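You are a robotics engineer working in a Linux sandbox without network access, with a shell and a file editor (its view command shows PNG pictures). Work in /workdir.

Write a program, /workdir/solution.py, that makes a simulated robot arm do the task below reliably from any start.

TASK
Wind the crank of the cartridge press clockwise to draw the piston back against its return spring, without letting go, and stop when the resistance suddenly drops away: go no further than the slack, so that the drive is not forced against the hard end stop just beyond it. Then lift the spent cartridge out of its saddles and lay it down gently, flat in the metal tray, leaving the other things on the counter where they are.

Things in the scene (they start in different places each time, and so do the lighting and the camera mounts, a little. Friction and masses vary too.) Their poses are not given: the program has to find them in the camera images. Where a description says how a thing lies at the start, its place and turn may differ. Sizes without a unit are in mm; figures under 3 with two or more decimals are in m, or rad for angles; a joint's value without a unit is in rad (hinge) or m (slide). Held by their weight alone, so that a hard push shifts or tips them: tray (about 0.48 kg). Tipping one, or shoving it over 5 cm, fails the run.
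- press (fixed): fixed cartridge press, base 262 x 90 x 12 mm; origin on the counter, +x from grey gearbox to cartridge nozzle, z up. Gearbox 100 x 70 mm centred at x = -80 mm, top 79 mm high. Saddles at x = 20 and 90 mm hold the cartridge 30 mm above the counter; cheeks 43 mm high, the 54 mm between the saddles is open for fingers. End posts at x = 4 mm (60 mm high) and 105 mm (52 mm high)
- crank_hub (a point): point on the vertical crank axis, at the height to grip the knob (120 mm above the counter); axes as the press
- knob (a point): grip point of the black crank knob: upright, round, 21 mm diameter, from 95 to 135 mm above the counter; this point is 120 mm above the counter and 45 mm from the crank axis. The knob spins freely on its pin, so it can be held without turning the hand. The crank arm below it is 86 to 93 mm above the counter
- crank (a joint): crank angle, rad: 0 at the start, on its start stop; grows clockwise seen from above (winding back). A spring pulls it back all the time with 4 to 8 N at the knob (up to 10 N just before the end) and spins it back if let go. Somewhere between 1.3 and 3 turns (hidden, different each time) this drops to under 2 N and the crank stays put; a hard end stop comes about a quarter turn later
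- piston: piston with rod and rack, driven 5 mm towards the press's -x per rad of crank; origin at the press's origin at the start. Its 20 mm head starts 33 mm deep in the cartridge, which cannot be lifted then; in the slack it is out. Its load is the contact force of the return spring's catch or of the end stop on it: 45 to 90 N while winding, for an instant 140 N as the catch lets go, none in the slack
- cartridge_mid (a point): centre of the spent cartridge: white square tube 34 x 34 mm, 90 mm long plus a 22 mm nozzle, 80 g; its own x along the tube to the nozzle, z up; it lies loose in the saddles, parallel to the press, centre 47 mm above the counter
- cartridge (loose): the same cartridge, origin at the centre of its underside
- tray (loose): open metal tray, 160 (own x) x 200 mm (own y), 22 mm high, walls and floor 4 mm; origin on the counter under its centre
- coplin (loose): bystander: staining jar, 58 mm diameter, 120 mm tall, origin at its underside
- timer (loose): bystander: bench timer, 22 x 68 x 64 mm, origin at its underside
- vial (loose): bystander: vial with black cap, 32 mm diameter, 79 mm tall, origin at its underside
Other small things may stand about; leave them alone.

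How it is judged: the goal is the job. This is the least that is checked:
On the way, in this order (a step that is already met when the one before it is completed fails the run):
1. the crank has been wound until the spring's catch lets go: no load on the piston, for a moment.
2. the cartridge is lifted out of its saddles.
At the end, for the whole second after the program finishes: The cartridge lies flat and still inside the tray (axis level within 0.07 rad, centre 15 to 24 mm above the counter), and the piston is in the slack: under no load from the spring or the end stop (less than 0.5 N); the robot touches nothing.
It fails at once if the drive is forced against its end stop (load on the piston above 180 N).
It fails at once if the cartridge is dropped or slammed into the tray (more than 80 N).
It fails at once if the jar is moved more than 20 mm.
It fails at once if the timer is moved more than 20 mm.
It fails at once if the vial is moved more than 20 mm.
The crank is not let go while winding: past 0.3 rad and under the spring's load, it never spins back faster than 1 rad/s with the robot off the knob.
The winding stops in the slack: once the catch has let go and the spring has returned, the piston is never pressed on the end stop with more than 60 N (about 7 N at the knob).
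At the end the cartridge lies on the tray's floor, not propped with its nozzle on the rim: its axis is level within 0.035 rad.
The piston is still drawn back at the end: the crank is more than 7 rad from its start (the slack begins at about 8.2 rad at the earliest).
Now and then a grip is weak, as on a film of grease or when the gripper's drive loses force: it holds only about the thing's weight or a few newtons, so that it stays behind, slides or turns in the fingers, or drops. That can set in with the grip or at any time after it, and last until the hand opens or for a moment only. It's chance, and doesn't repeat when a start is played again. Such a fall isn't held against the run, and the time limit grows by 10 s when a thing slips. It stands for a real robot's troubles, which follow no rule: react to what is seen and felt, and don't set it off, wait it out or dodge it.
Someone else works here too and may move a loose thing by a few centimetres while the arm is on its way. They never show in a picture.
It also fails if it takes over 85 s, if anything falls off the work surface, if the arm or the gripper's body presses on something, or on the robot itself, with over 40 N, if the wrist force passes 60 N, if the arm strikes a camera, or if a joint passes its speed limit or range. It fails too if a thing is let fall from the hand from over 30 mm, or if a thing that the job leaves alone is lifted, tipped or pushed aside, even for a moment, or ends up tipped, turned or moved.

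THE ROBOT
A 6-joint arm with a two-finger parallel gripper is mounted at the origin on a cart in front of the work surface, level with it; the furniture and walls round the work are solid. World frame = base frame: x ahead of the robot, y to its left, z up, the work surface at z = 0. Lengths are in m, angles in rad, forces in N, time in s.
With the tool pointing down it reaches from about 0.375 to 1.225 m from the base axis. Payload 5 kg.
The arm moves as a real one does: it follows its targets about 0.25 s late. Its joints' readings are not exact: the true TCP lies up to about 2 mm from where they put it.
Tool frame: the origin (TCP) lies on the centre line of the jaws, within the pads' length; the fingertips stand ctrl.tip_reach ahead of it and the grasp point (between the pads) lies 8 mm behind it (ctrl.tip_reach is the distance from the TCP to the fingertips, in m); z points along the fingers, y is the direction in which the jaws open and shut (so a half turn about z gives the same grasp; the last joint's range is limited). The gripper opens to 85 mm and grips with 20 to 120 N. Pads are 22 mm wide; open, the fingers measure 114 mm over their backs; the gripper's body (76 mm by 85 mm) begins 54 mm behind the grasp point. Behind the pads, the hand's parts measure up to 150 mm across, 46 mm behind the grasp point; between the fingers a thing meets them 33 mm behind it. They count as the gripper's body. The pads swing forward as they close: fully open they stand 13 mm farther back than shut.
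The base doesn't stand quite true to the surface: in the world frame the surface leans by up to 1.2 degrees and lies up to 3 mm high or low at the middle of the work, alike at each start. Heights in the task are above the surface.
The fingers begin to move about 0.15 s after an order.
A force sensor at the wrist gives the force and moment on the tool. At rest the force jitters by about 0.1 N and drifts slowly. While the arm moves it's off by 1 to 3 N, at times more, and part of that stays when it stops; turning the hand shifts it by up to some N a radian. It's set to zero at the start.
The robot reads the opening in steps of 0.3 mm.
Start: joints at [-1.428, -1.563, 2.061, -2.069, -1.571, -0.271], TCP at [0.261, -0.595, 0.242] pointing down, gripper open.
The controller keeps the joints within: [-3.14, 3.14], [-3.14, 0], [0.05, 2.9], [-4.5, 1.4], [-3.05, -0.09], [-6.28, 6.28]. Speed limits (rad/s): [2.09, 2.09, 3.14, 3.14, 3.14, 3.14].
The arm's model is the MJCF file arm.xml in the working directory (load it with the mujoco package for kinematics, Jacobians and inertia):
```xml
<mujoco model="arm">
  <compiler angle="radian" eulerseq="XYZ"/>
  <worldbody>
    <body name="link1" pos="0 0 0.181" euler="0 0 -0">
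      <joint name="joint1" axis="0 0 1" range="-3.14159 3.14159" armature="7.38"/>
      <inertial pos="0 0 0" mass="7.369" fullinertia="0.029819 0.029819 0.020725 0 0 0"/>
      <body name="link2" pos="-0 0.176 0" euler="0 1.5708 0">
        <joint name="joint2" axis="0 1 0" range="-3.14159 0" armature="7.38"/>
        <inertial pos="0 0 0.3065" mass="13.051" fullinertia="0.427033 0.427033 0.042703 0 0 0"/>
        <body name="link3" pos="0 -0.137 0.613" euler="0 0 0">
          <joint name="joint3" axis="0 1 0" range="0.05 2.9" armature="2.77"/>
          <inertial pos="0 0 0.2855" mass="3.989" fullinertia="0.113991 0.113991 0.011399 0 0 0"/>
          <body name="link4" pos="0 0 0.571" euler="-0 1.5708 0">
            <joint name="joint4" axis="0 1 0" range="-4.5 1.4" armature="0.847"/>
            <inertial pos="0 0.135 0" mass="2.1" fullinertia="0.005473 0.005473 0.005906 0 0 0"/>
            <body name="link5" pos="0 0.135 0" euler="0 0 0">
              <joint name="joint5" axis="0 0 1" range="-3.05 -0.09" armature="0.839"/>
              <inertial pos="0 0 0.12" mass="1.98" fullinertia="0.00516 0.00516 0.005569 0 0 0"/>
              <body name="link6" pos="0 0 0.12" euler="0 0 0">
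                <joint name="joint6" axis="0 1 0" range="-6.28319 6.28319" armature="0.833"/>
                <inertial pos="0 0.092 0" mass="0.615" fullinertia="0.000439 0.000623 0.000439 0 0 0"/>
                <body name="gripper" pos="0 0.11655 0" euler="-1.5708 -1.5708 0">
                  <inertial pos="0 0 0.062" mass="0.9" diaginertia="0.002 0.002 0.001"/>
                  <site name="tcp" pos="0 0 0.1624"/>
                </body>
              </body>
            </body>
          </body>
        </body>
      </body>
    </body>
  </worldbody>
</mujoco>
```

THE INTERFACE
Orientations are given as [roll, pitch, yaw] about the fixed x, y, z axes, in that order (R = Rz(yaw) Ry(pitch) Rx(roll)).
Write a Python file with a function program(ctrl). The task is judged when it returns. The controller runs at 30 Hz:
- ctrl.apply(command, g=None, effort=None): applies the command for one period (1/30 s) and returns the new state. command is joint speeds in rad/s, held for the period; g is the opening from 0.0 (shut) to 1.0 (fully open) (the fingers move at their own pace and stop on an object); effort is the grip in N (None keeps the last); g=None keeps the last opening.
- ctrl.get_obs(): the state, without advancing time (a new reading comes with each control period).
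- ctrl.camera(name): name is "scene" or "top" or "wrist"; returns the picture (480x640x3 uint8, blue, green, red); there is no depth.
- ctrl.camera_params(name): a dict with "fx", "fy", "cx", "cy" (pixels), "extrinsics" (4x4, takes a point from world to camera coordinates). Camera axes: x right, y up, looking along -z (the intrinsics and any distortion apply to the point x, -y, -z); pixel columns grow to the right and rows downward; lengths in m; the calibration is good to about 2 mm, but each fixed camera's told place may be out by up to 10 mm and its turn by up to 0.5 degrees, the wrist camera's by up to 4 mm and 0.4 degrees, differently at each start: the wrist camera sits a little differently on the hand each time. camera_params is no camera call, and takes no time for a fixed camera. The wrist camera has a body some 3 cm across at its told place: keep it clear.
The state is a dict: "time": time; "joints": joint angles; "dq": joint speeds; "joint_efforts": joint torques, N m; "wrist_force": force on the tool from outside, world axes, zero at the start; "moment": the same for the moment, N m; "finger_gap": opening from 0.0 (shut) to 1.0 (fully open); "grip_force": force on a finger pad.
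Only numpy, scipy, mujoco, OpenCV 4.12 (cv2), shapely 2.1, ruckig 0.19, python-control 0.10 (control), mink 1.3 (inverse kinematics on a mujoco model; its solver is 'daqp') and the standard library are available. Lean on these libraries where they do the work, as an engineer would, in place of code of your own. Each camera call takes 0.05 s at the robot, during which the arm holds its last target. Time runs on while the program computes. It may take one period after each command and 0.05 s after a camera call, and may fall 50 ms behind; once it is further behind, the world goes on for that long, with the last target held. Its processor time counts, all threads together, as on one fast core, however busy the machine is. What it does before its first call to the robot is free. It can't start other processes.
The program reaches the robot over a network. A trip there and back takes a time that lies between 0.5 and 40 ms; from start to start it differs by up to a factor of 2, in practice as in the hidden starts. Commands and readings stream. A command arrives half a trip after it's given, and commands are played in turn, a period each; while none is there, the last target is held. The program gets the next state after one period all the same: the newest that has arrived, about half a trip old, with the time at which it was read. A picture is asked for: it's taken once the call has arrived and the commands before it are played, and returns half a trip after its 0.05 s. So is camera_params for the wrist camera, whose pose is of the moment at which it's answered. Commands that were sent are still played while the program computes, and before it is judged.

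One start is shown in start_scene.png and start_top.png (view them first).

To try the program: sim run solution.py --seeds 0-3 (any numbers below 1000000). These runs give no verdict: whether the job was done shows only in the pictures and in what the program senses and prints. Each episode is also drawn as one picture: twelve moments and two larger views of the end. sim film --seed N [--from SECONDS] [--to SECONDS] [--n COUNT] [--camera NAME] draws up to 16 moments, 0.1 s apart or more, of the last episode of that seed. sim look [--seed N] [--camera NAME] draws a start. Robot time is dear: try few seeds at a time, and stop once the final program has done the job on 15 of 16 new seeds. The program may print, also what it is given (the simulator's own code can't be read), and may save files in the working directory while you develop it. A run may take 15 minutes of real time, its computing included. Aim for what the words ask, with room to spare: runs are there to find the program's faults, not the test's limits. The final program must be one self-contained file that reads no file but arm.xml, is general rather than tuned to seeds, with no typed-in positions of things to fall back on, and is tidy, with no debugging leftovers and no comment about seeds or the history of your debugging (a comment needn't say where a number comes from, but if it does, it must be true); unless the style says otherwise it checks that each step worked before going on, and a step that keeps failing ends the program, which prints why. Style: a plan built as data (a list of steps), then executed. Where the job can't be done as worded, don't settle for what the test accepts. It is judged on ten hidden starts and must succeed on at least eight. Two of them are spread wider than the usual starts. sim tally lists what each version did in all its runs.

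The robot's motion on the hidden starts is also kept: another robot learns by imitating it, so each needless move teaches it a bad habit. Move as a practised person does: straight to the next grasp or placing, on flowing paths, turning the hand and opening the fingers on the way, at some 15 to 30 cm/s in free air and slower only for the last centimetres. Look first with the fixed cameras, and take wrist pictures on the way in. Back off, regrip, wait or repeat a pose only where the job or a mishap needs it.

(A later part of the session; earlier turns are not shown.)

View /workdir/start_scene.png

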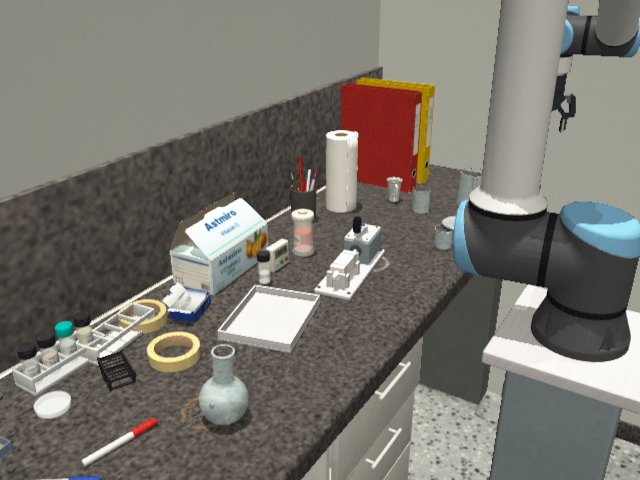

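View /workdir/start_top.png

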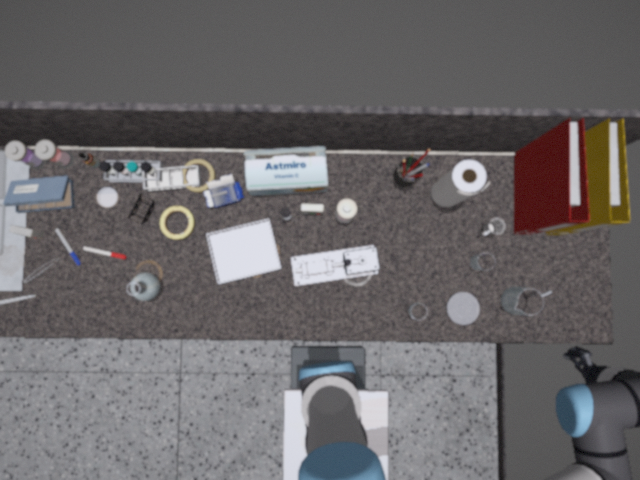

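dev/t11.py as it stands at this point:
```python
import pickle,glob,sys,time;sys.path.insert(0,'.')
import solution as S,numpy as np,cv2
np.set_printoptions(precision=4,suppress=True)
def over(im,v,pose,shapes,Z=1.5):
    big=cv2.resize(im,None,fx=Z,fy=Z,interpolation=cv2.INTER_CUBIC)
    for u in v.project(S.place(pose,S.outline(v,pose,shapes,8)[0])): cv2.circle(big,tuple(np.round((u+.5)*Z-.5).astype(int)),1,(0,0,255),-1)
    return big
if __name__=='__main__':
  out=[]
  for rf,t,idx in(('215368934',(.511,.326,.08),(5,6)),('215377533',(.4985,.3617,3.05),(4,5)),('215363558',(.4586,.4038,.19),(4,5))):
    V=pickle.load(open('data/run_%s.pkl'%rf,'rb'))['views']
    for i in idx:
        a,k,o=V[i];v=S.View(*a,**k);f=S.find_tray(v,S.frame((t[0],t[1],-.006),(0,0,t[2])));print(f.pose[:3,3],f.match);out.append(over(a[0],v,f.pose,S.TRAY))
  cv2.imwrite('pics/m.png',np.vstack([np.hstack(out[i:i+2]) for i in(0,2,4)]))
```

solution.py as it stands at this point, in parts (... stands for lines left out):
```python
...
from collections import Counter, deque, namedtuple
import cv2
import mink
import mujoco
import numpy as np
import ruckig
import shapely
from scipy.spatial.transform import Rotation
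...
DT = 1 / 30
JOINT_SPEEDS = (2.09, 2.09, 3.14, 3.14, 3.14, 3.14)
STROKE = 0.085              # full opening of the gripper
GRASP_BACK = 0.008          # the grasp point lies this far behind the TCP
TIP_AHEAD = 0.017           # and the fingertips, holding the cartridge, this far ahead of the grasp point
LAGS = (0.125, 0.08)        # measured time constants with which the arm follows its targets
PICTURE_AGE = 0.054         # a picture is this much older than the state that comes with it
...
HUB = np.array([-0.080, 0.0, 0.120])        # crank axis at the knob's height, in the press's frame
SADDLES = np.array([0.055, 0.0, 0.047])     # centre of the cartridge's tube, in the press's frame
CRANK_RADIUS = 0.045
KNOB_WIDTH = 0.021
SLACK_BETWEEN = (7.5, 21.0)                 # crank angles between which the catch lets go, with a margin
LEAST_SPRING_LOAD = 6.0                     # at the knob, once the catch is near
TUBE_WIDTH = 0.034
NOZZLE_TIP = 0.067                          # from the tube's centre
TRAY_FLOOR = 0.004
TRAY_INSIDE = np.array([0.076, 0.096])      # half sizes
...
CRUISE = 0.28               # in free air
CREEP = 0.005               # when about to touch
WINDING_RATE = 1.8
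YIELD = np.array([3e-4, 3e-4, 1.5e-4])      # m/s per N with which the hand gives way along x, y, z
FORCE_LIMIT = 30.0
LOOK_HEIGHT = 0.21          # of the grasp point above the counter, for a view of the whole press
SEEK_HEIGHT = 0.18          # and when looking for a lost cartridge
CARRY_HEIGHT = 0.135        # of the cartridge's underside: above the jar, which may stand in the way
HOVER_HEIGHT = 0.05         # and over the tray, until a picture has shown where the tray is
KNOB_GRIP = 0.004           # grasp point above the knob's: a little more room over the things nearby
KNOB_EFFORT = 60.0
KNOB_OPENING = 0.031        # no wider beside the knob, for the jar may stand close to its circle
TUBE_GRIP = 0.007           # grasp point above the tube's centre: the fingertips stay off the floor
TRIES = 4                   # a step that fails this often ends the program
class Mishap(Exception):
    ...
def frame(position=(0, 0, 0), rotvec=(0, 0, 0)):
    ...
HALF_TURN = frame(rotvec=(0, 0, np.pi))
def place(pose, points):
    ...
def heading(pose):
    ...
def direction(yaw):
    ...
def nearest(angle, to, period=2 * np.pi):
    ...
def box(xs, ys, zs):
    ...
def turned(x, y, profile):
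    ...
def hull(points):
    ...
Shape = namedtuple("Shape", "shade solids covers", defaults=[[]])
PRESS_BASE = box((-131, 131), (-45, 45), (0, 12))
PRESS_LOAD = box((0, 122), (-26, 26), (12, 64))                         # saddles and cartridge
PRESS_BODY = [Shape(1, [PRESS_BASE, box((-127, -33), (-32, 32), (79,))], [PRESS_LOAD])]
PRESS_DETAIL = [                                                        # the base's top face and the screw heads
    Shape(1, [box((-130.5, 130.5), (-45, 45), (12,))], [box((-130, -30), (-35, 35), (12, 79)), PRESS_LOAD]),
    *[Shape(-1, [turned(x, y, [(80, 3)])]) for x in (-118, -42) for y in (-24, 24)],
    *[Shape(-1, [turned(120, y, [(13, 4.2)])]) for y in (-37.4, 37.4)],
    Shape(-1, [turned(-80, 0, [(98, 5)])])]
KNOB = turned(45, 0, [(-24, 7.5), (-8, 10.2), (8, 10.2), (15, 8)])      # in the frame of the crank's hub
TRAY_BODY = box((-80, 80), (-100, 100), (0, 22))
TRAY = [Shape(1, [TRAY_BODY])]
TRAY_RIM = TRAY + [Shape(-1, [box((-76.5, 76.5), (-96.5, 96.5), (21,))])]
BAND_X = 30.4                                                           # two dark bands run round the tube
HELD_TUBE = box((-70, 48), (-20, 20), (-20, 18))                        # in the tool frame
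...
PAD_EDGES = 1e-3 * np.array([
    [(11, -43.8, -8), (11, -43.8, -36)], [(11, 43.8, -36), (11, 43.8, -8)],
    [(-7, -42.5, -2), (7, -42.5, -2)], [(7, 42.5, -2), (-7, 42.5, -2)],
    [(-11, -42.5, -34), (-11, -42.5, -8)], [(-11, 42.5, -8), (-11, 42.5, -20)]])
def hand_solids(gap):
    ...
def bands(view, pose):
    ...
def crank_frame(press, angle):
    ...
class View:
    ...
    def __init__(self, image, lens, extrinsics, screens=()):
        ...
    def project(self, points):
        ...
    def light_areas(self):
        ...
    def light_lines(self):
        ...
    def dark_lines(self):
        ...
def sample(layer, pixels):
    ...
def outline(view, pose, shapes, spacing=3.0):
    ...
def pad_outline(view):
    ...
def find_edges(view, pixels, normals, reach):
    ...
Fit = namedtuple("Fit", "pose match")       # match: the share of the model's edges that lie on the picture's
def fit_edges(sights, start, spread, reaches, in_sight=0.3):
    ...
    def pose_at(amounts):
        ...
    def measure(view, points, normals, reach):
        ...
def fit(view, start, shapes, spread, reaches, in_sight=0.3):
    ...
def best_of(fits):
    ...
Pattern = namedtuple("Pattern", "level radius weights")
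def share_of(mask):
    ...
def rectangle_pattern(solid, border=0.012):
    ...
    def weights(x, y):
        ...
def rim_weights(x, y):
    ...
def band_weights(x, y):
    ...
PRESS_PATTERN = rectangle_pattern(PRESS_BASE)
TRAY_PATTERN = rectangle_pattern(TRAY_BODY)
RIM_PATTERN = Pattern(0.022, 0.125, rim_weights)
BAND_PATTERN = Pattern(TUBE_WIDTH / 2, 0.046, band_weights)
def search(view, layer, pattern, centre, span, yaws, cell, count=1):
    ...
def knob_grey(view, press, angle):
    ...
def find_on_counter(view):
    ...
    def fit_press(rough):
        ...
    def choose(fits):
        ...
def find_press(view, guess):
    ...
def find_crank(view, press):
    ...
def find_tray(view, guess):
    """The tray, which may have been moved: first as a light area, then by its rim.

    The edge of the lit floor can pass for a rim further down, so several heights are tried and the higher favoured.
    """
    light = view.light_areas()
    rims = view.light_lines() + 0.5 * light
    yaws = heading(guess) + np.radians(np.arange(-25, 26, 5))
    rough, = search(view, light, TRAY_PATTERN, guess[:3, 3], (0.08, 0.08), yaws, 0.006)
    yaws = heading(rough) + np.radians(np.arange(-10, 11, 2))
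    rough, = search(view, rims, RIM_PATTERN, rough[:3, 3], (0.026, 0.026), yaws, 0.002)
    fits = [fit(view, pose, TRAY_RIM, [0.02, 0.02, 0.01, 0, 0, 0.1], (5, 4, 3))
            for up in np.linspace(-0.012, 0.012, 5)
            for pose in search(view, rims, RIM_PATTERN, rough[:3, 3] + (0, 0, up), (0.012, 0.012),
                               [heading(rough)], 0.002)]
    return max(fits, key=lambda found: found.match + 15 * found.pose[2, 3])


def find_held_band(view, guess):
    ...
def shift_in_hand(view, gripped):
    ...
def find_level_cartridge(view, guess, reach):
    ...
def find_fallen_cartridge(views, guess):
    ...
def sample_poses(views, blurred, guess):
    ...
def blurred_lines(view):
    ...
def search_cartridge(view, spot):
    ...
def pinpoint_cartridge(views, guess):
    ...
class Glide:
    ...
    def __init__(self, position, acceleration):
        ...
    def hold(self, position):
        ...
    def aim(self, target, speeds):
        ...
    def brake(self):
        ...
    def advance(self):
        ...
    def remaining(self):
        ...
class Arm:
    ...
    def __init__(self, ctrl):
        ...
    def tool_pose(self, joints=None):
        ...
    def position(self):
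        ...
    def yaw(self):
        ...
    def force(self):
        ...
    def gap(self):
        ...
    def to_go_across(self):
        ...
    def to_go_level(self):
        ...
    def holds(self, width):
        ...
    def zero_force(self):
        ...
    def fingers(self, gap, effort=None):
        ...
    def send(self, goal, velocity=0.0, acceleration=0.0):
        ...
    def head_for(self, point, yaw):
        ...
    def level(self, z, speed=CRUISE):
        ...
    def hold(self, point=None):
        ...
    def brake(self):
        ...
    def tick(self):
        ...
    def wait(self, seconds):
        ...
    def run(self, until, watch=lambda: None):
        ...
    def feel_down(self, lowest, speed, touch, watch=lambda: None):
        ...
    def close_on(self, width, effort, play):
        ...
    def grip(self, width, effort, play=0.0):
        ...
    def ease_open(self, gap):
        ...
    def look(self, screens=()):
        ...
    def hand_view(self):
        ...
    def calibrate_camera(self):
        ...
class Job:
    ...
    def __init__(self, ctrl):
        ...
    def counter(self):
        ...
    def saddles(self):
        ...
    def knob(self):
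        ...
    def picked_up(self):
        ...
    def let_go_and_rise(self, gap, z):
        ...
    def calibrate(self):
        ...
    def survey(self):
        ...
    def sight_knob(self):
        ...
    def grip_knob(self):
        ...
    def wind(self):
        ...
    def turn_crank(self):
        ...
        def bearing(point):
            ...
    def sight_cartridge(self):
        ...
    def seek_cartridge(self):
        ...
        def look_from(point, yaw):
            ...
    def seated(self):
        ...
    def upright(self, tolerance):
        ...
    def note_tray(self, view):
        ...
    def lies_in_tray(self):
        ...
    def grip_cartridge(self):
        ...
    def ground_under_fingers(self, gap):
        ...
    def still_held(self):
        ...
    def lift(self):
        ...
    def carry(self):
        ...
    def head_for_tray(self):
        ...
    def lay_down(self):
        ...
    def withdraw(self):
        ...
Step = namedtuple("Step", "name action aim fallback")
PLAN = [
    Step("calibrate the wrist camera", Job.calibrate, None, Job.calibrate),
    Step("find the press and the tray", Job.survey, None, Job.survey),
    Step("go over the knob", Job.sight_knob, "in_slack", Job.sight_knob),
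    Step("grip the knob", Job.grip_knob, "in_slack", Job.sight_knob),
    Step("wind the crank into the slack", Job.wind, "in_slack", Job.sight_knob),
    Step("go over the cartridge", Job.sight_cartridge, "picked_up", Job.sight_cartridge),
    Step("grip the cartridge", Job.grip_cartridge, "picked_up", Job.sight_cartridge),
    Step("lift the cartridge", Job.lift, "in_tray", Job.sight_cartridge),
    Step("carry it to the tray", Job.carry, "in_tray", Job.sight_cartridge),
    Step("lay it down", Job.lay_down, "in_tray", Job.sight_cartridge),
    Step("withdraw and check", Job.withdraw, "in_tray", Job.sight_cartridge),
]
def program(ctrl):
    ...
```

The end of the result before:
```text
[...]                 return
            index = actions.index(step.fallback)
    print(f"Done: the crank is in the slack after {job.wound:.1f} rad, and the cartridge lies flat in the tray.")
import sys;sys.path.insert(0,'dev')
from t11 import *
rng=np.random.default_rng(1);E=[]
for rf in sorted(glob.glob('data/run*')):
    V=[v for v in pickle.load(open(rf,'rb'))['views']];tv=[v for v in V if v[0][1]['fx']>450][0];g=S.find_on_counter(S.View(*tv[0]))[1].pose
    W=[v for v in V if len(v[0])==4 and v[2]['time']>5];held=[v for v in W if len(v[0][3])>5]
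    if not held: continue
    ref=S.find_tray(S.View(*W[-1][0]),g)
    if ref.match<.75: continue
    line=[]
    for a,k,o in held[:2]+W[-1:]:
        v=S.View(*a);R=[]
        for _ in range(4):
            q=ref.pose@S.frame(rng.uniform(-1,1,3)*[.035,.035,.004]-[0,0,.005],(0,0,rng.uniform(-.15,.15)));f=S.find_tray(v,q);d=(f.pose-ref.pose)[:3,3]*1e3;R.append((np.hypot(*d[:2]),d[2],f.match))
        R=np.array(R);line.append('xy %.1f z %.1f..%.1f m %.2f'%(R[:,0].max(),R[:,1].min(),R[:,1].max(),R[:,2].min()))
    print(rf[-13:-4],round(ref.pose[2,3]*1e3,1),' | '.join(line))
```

```bash
cd /workdir && cat > dev/t23.py <<'E'
import sys;sys.path.insert(0,'dev')
from t11 import *
import builtins
rng=np.random.default_rng(1);C=[];last=[None]
def mx(*a,**k):
    if 'key' in k and isinstance(a[0],list) and len(a[0])==5: last[0]=a[0]
    return builtins.max(*a,**k)
S.max=mx
for rf in sorted(glob.glob('data/run*')):
    V=[v for v in pickle.load(open(rf,'rb'))['views']];tv=[v for v in V if v[0][1]['fx']>450][0];g=S.find_on_counter(S.View(*tv[0]))[1].pose
    W=[v for v in V if len(v[0])==4 and v[2]['time']>5];held=[v for v in W if len(v[0][3])>5]
    if not held: continue
    S.find_tray(S.View(*W[-1][0]),g);ref=S.best_of(last[0])
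    if ref.match<.75: continue
    for i,(a,k,o) in enumerate(held[:2]+W[-1:]):
        v=S.View(*a)
        for _ in range(5):
            q=ref.pose@S.frame(rng.uniform(-1,1,3)*[.035,.035,.004]-[0,0,.003],(0,0,rng.uniform(-.15,.15)));S.find_tray(v,q)
            C.append((rf[-13:-4],i if i<len(held[:2]) else 9,[((f.pose-ref.pose)[2,3]*1e3,np.hypot(*(f.pose-ref.pose)[:2,3])*1e3,f.match) for f in last[0]]))
pickle.dump(C,open('dev/cands.pkl','wb'))
print(len(C))
for b in (0,3,5,7,9,12,15):
    bad=[]
    for n,i,c in C:
        z,xy,m=builtins.max(c,key=lambda f:f[2]+b*f[0]/1e3)
        if abs(z)>3.5 or xy>6: bad.append((n,i,round(z),round(xy),round(m,2)))
    print(b,len(bad),sorted(set(bad)))
E
python dev/t23.py
```

```text
345
0 10 [('216435039', 0, -15, 5, np.float64(0.89)), ('216435039', 0, -15, 5, np.float64(0.9)), ('216439656', 1, -17, 7, np.float64(0.89)), ('216439656', 1, -17, 7, np.float64(0.9)), ('217291735', 0, -4, 2, np.float64(0.79))]
3 1 [('217291735', 0, -4, 2, np.float64(0.79))]
5 3 [('217291735', 0, 11, 2, np.float64(0.75)), ('217291735', 0, 14, 3, np.float64(0.74)), ('217291735', 0, 15, 3, np.float64(0.74))]
7 3 [('217291735', 0, 11, 2, np.float64(0.75)), ('217291735', 0, 14, 3, np.float64(0.74)), ('217291735', 0, 15, 3, np.float64(0.74))]
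9 4 [('217291735', 0, 11, 2, np.float64(0.74)), ('217291735', 0, 11, 2, np.float64(0.75)), ('217291735', 0, 14, 3, np.float64(0.74)), ('217291735', 0, 15, 3, np.float64(0.74))]
12 7 [('215867014', 1, 14, 3, np.float64(0.74)), ('216435039', 0, 12, 4, np.float64(0.75)), ('217291735', 0, 11, 2, np.float64(0.74)), ('217291735', 0, 11, 2, np.float64(0.75)), ('217291735', 0, 14, 3, np.float64(0.74)), ('217291735', 0, 15, 3, np.float64(0.74)), ('217293049', 9, 9, 2, np.float64(0.76))]
15 24 [('215621538', 9, 13, 6, np.float64(0.67)), ('215867014', 1, 14, 3, np.float64(0.74)), ('216365525', 0, 11, 3, np.float64(0.58)), ('216435039', 0, 9, 3, np.float64(0.75)), ('216435039', 0, 11, 4, np.float64(0.73)), ('216435039', 0, 11, 4, np.float64(0.74)), ('216435039', 0, 12, 4, np.float64(0.75)), ('216439656', 1, 7, 2, np.float64(0.73)), ('216439656', 1, 7, 2, np.float64(0.74)), ('216585130', 1, 11, 3, np.float64(0.68)), ('216585130', 1, 11, 3, np.float64(0.69)), ('216585130', 1, 12, 3, np.float64(0.68)), ('216619850', 9, 9, 3, np.float64(0.74)), ('217137024', 0, 10, 3, np.float64(0.86)), ('217291735', 0, 11, 2, np.float64(0.74)), ('217291735', 0, 11, 2, np.float64(0.75)), ('217291735', 0, 14, 3, np.float64(0.74)), ('217291735', 0, 15, 3, np.float64(0.74)), ('217291735', 9, 15, 7, np.float64(0.71)), ('217291735', 9, 15, 7, np.float64(0.72)), ('217293049', 9, 9, 2, np.float64(0.76))]
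```

```bash
cd /workdir && sed -i 's/found.match + 15 \* found.pose\[2, 3\]/found.match + 4 * found.pose[2, 3]/' solution.py && grep -n "found.pose\[2, 3\]" solution.py && sim run solution.py --seeds 3003-3004; sim run solution.py --seeds 3006
```

```text
399:    return max(fits, key=lambda found: found.match + 4 * found.pose[2, 3])
seed 3003: ran (23.01 s, 0.05 s of it while the program computed)
  peaks (forces smoothed over 0.04 s; joint_speed as a share of its limit): {'wrist_N': 16.51, 'joint_speed': 0.33}
  printed:
    Done: the crank is in the slack after 17.1 rad, and the cartridge lies flat in the tray.
seed 3004: ran (25.06 s, 0.05 s of it while the program computed)
  peaks (forces smoothed over 0.04 s; joint_speed as a share of its limit): {'wrist_N': 19.68, 'joint_speed': 0.26}
  printed:
    Done: the crank is in the slack after 16.0 rad, and the cartridge lies flat in the tray.
seed 3003 drawn, picture: /workdir/pics/film_129_3003.png
seed 3004 drawn, picture: /workdir/pics/film_129_3004.png
2 run
seed 3006: ran (23.19 s, 0.06 s of it while the program computed)
  peaks (forces smoothed over 0.04 s; joint_speed as a share of its limit): {'wrist_N': 14.62, 'joint_speed': 0.3}; upsets: ['tray was moved 27 mm at 18.0 s']
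  printed:
    Done: the crank is in the slack after 17.6 rad, and the cartridge lies flat in the tray.
seed 3006 drawn, picture: /workdir/pics/film_130_3006.png
1 run
```

```bash
cd /workdir && sim run solution.py --seeds 4000-4007 | grep -v "printed"
```

```text
seed 4000: ran (22.89 s, 0.11 s of it while the program computed)
  peaks (forces smoothed over 0.04 s; joint_speed as a share of its limit): {'wrist_N': 15.97, 'joint_speed': 0.25}; upsets: ['tray was moved 28 mm at 17.7 s']
    Done: the crank is in the slack after 16.4 rad, and the cartridge lies flat in the tray.
seed 4001: ran (23.64 s, 0.1 s of it while the program computed)
  peaks (forces smoothed over 0.04 s; joint_speed as a share of its limit): {'wrist_N': 15.68, 'joint_speed': 0.31}
    Done: the crank is in the slack after 18.4 rad, and the cartridge lies flat in the tray.
seed 4002: ran (22.6 s, 0.11 s of it while the program computed)
  peaks (forces smoothed over 0.04 s; joint_speed as a share of its limit): {'wrist_N': 15.6, 'joint_speed': 0.26}; upsets: ['tray was moved 17 mm at 16.0 s']
    Done: the crank is in the slack after 18.3 rad, and the cartridge lies flat in the tray.
seed 4003: ran (20.07 s, 0.1 s of it while the program computed)
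  peaks (forces smoothed over 0.04 s; joint_speed as a share of its limit): {'wrist_N': 17.26, 'joint_speed': 0.29}
    Done: the crank is in the slack after 13.3 rad, and the cartridge lies flat in the tray.
seed 4004: ran (23.18 s, 0.12 s of it while the program computed)
  peaks (forces smoothed over 0.04 s; joint_speed as a share of its limit): {'wrist_N': 15.79, 'joint_speed': 0.38}; upsets: ['tray was moved 32 mm at 17.7 s']
    Done: the crank is in the slack after 17.4 rad, and the cartridge lies flat in the tray.
seed 4005: ran (19.6 s, 0.06 s of it while the program computed)
  peaks (forces smoothed over 0.04 s; joint_speed as a share of its limit): {'wrist_N': 13.8, 'joint_speed': 0.28}
    Done: the crank is in the slack after 10.6 rad, and the cartridge lies flat in the tray.
seed 4006: ran (19.31 s, 0.05 s of it while the program computed)
  peaks (forces smoothed over 0.04 s; joint_speed as a share of its limit): {'wrist_N': 15.82, 'joint_speed': 0.29}
    Done: the crank is in the slack after 9.3 rad, and the cartridge lies flat in the tray.
seed 4007: ran (23.3 s, 0.12 s of it while the program computed)
  peaks (forces smoothed over 0.04 s; joint_speed as a share of its limit): {'wrist_N': 16.52, 'joint_speed': 0.31}; upsets: ['tray was moved 26 mm at 17.7 s']
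    Done: the crank is in the slack after 16.8 rad, and the cartridge lies flat in the tray.
seed 4000 drawn, picture: /workdir/pics/film_138_4000.png
seed 4001 drawn, picture: /workdir/pics/film_138_4001.png
seed 4002 drawn, picture: /workdir/pics/film_138_4002.png
seed 4003 drawn, picture: /workdir/pics/film_138_4003.png
seed 4004 drawn, picture: /workdir/pics/film_138_4004.png
seed 4005 drawn, picture: /workdir/pics/film_138_4005.png
seed 4006 drawn, picture: /workdir/pics/film_138_4006.png
seed 4007 drawn, picture: /workdir/pics/film_138_4007.png
8 run
```

```bash
cd /workdir && sim run solution.py --seeds 4008-4015 | grep -v "printed"
```

View /workdir/pics/film_138_4004.png

```text
seed 4008: ran (19.84 s, 0.12 s of it while the program computed)
  peaks (forces smoothed over 0.04 s; joint_speed as a share of its limit): {'wrist_N': 12.84, 'joint_speed': 0.28}; upsets: ['tray was moved 23 mm at 15.1 s']
    Done: the crank is in the slack after 11.2 rad, and the cartridge lies flat in the tray.
seed 4009: ran (20.42 s, 0.1 s of it while the program computed)
  peaks (forces smoothed over 0.04 s; joint_speed as a share of its limit): {'wrist_N': 12.99, 'joint_speed': 0.25}
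    Done: the crank is in the slack after 11.6 rad, and the cartridge lies flat in the tray.
seed 4010: ran (22.76 s, 0.1 s of it while the program computed)
  peaks (forces smoothed over 0.04 s; joint_speed as a share of its limit): {'wrist_N': 14.66, 'joint_speed': 0.31}; upsets: ['tray was moved 19 mm at 17.5 s']
    Done: the crank is in the slack after 17.4 rad, and the cartridge lies flat in the tray.
seed 4011: ran (20.05 s, 0.1 s of it while the program computed)
  peaks (forces smoothed over 0.04 s; joint_speed as a share of its limit): {'wrist_N': 14.81, 'joint_speed': 0.3}; upsets: ['tray was moved 21 mm at 14.8 s']
    Done: the crank is in the slack after 11.5 rad, and the cartridge lies flat in the tray.
seed 4012: ran (19.52 s, 0.05 s of it while the program computed)
  peaks (forces smoothed over 0.04 s; joint_speed as a share of its limit): {'wrist_N': 14.35, 'joint_speed': 0.36}
    Done: the crank is in the slack after 11.2 rad, and the cartridge lies flat in the tray.
seed 4013: ran (19.14 s, 0.11 s of it while the program computed)
  peaks (forces smoothed over 0.04 s; joint_speed as a share of its limit): {'wrist_N': 15.55, 'joint_speed': 0.26}
    Done: the crank is in the slack after 9.2 rad, and the cartridge lies flat in the tray.
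seed 4014: ran (21.4 s, 0.06 s of it while the program computed)
  peaks (forces smoothed over 0.04 s; joint_speed as a share of its limit): {'wrist_N': 13.71, 'joint_speed': 0.35}; upsets: ['tray was moved 34 mm at 15.7 s']
    Done: the crank is in the slack after 12.6 rad, and the cartridge lies flat in the tray.
seed 4015: ran (22.13 s, 0.05 s of it while the program computed)
  peaks (forces smoothed over 0.04 s; joint_speed as a share of its limit): {'wrist_N': 15.03, 'joint_speed': 0.24}
    Done: the crank is in the slack after 17.2 rad, and the cartridge lies flat in the tray.
seed 4008 drawn, picture: /workdir/pics/film_146_4008.png
seed 4009 drawn, picture: /workdir/pics/film_146_4009.png
seed 4010 drawn, picture: /workdir/pics/film_146_4010.png
seed 4011 drawn, picture: /workdir/pics/film_146_4011.png
seed 4012 drawn, picture: /workdir/pics/film_146_4012.png
seed 4013 drawn, picture: /workdir/pics/film_146_4013.png
seed 4014 drawn, picture: /workdir/pics/film_146_4014.png
seed 4015 drawn, picture: /workdir/pics/film_146_4015.png
8 run
```

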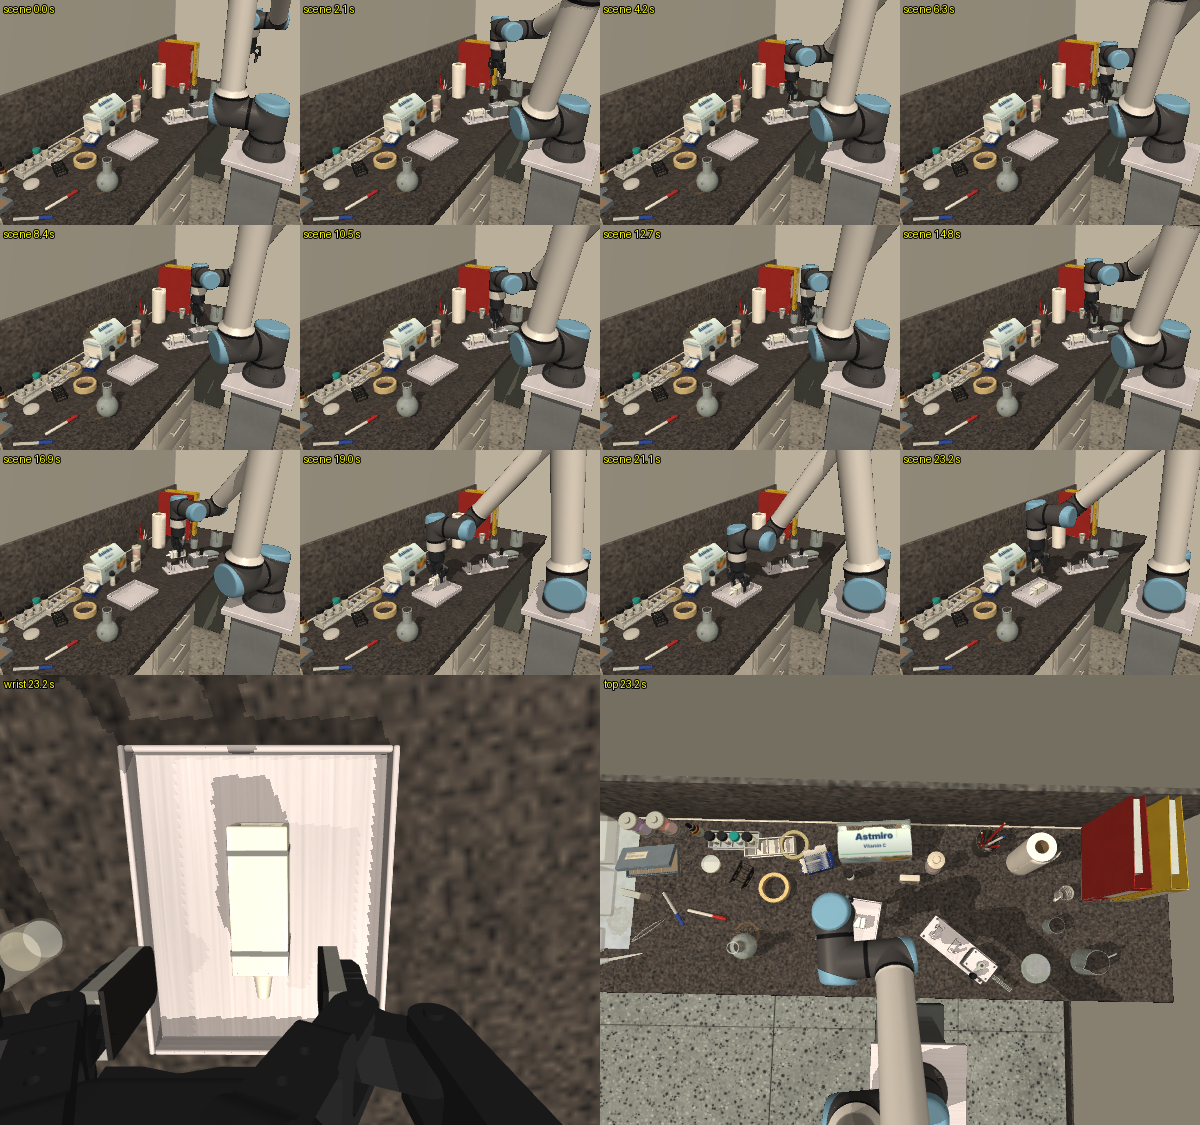

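```bash
cd /workdir && python - <<'E'
import cv2,glob,numpy as np
f=sorted(glob.glob('pics/film_138_40*.png'))+sorted(glob.glob('pics/film_146_40*.png'))
t=[]
for p in f:
    i=cv2.imread(p)[675:,:600];i=cv2.resize(i,(320,240),interpolation=cv2.INTER_AREA);cv2.putText(i,p[-8:-4],(250,18),0,.6,(0,255,255),2);t.append(i)
cv2.imwrite('dev/ends.png',np.vstack([np.hstack(t[k:k+4]) for k in range(0,16,4)]))
E
sim tally | tail -30; grep -n "DEV\|print\|seed\|open(" solution.py; awk 'length>120' solution.py | wc -l
python - <<'E'
import re,ast
s=open('/workdir/solution.py').read();t=ast.parse(s)
names=[n.name for n in ast.walk(t) if isinstance(n,(ast.FunctionDef,ast.ClassDef))]+[x.id for n in t.body if isinstance(n,ast.Assign) for x in n.targets if isinstance(x,ast.Name)]
print([n for n in names if len(re.findall(r'\b'+n+r'\b',s))<2])
E
```

View /workdir/dev/ends.png

```text
versions 1-3: 74 runs
version 4, dev/rec.py: 19 runs, on seeds 0-7,19-22,1001,2047,3003-3004,3006; peak wrist force 53 N, highest fall 1 mm, largest shift of a thing to be left alone 0 mm
version 5, dev/i_knob.py: 1 runs, on seeds 8; peak wrist force 19 N, highest fall 0 mm, largest shift of a thing to be left alone 0 mm
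version 6, dev/i_lift.py: 3 runs, on seeds 9,12; peak wrist force 60 N, highest fall 22 mm, largest shift of a thing to be left alone 0 mm
version 7, dev/i_mid.py: 1 runs, on seeds 10; peak wrist force 25 N, highest fall 54 mm, largest shift of a thing to be left alone 0 mm
version 8, dev/i_rim.py: 3 runs, on seeds 11,16-17; peak wrist force 24 N, highest fall 46 mm, largest shift of a thing to be left alone 0 mm
version 9, dev/i_lift2.py: 3 runs, on seeds 13,15; peak wrist force 22 N, highest fall 25 mm, largest shift of a thing to be left alone 0 mm
version 10, dev/i_tilt.py: 1 runs, on seeds 14; peak wrist force 15 N, highest fall 0 mm, largest shift of a thing to be left alone 0 mm
version 11, dev/i_sag.py: 1 runs, on seeds 18; peak wrist force 15 N, highest fall 0 mm, largest shift of a thing to be left alone 0 mm
version 12, solution.py: 8 runs, on seeds 1000-1007; peak wrist force 18 N, highest fall 0 mm, largest shift of a thing to be left alone 0 mm
version 13, solution.py: 5 runs, on seeds 1001,2010,2017,2024,2047; peak wrist force 16 N, highest fall 0 mm, largest shift of a thing to be left alone 0 mm
version 14, solution.py: 8 runs, on seeds 3000-3007; peak wrist force 16 N, highest fall 0 mm, largest shift of a thing to be left alone 0 mm
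version 15, solution.py as it stands: 19 runs, on seeds 3003-3004,3006,4000-4015; peak wrist force 20 N, highest fall 0 mm, largest shift of a thing to be left alone 0 mm
664:            self.ease_open(width + 0.012)
667:    def ease_open(self, gap):
698:            print("The pads are not seen clearly; the wrist camera is taken to sit where it is said to.")
805:            arm.ease_open(KNOB_OPENING)
1079:            print(f"{job.arm.obs['time']:.1f} s, '{step.name}' failed: {mishap}")
1083:                print(f"Giving up: '{step.name}' failed {TRIES} times.")
1086:    print(f"Done: the crank is in the slack after {job.wound:.1f} rad, and the cartridge lies flat in the tray.")
0
[]
```

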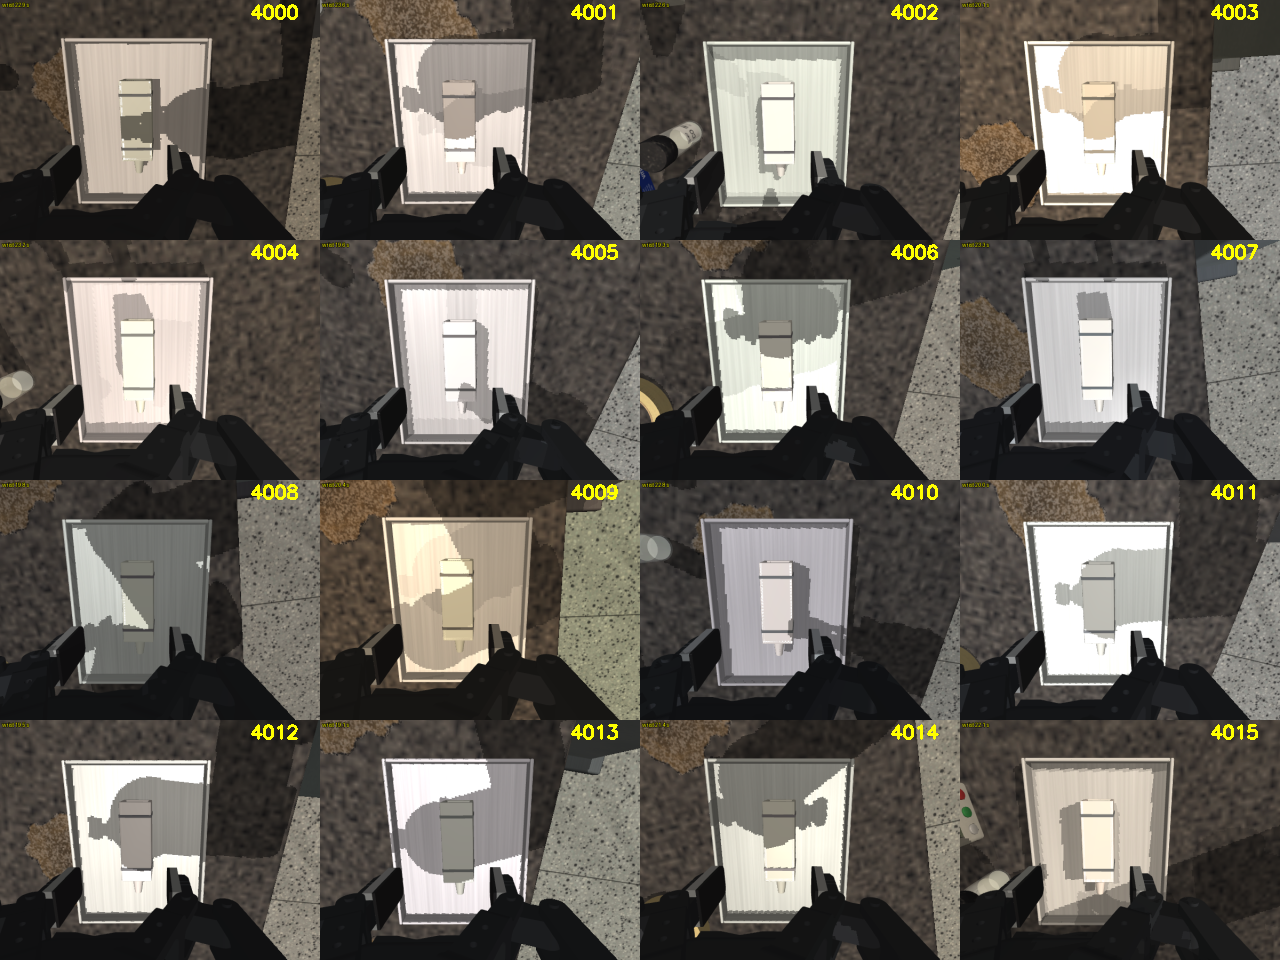

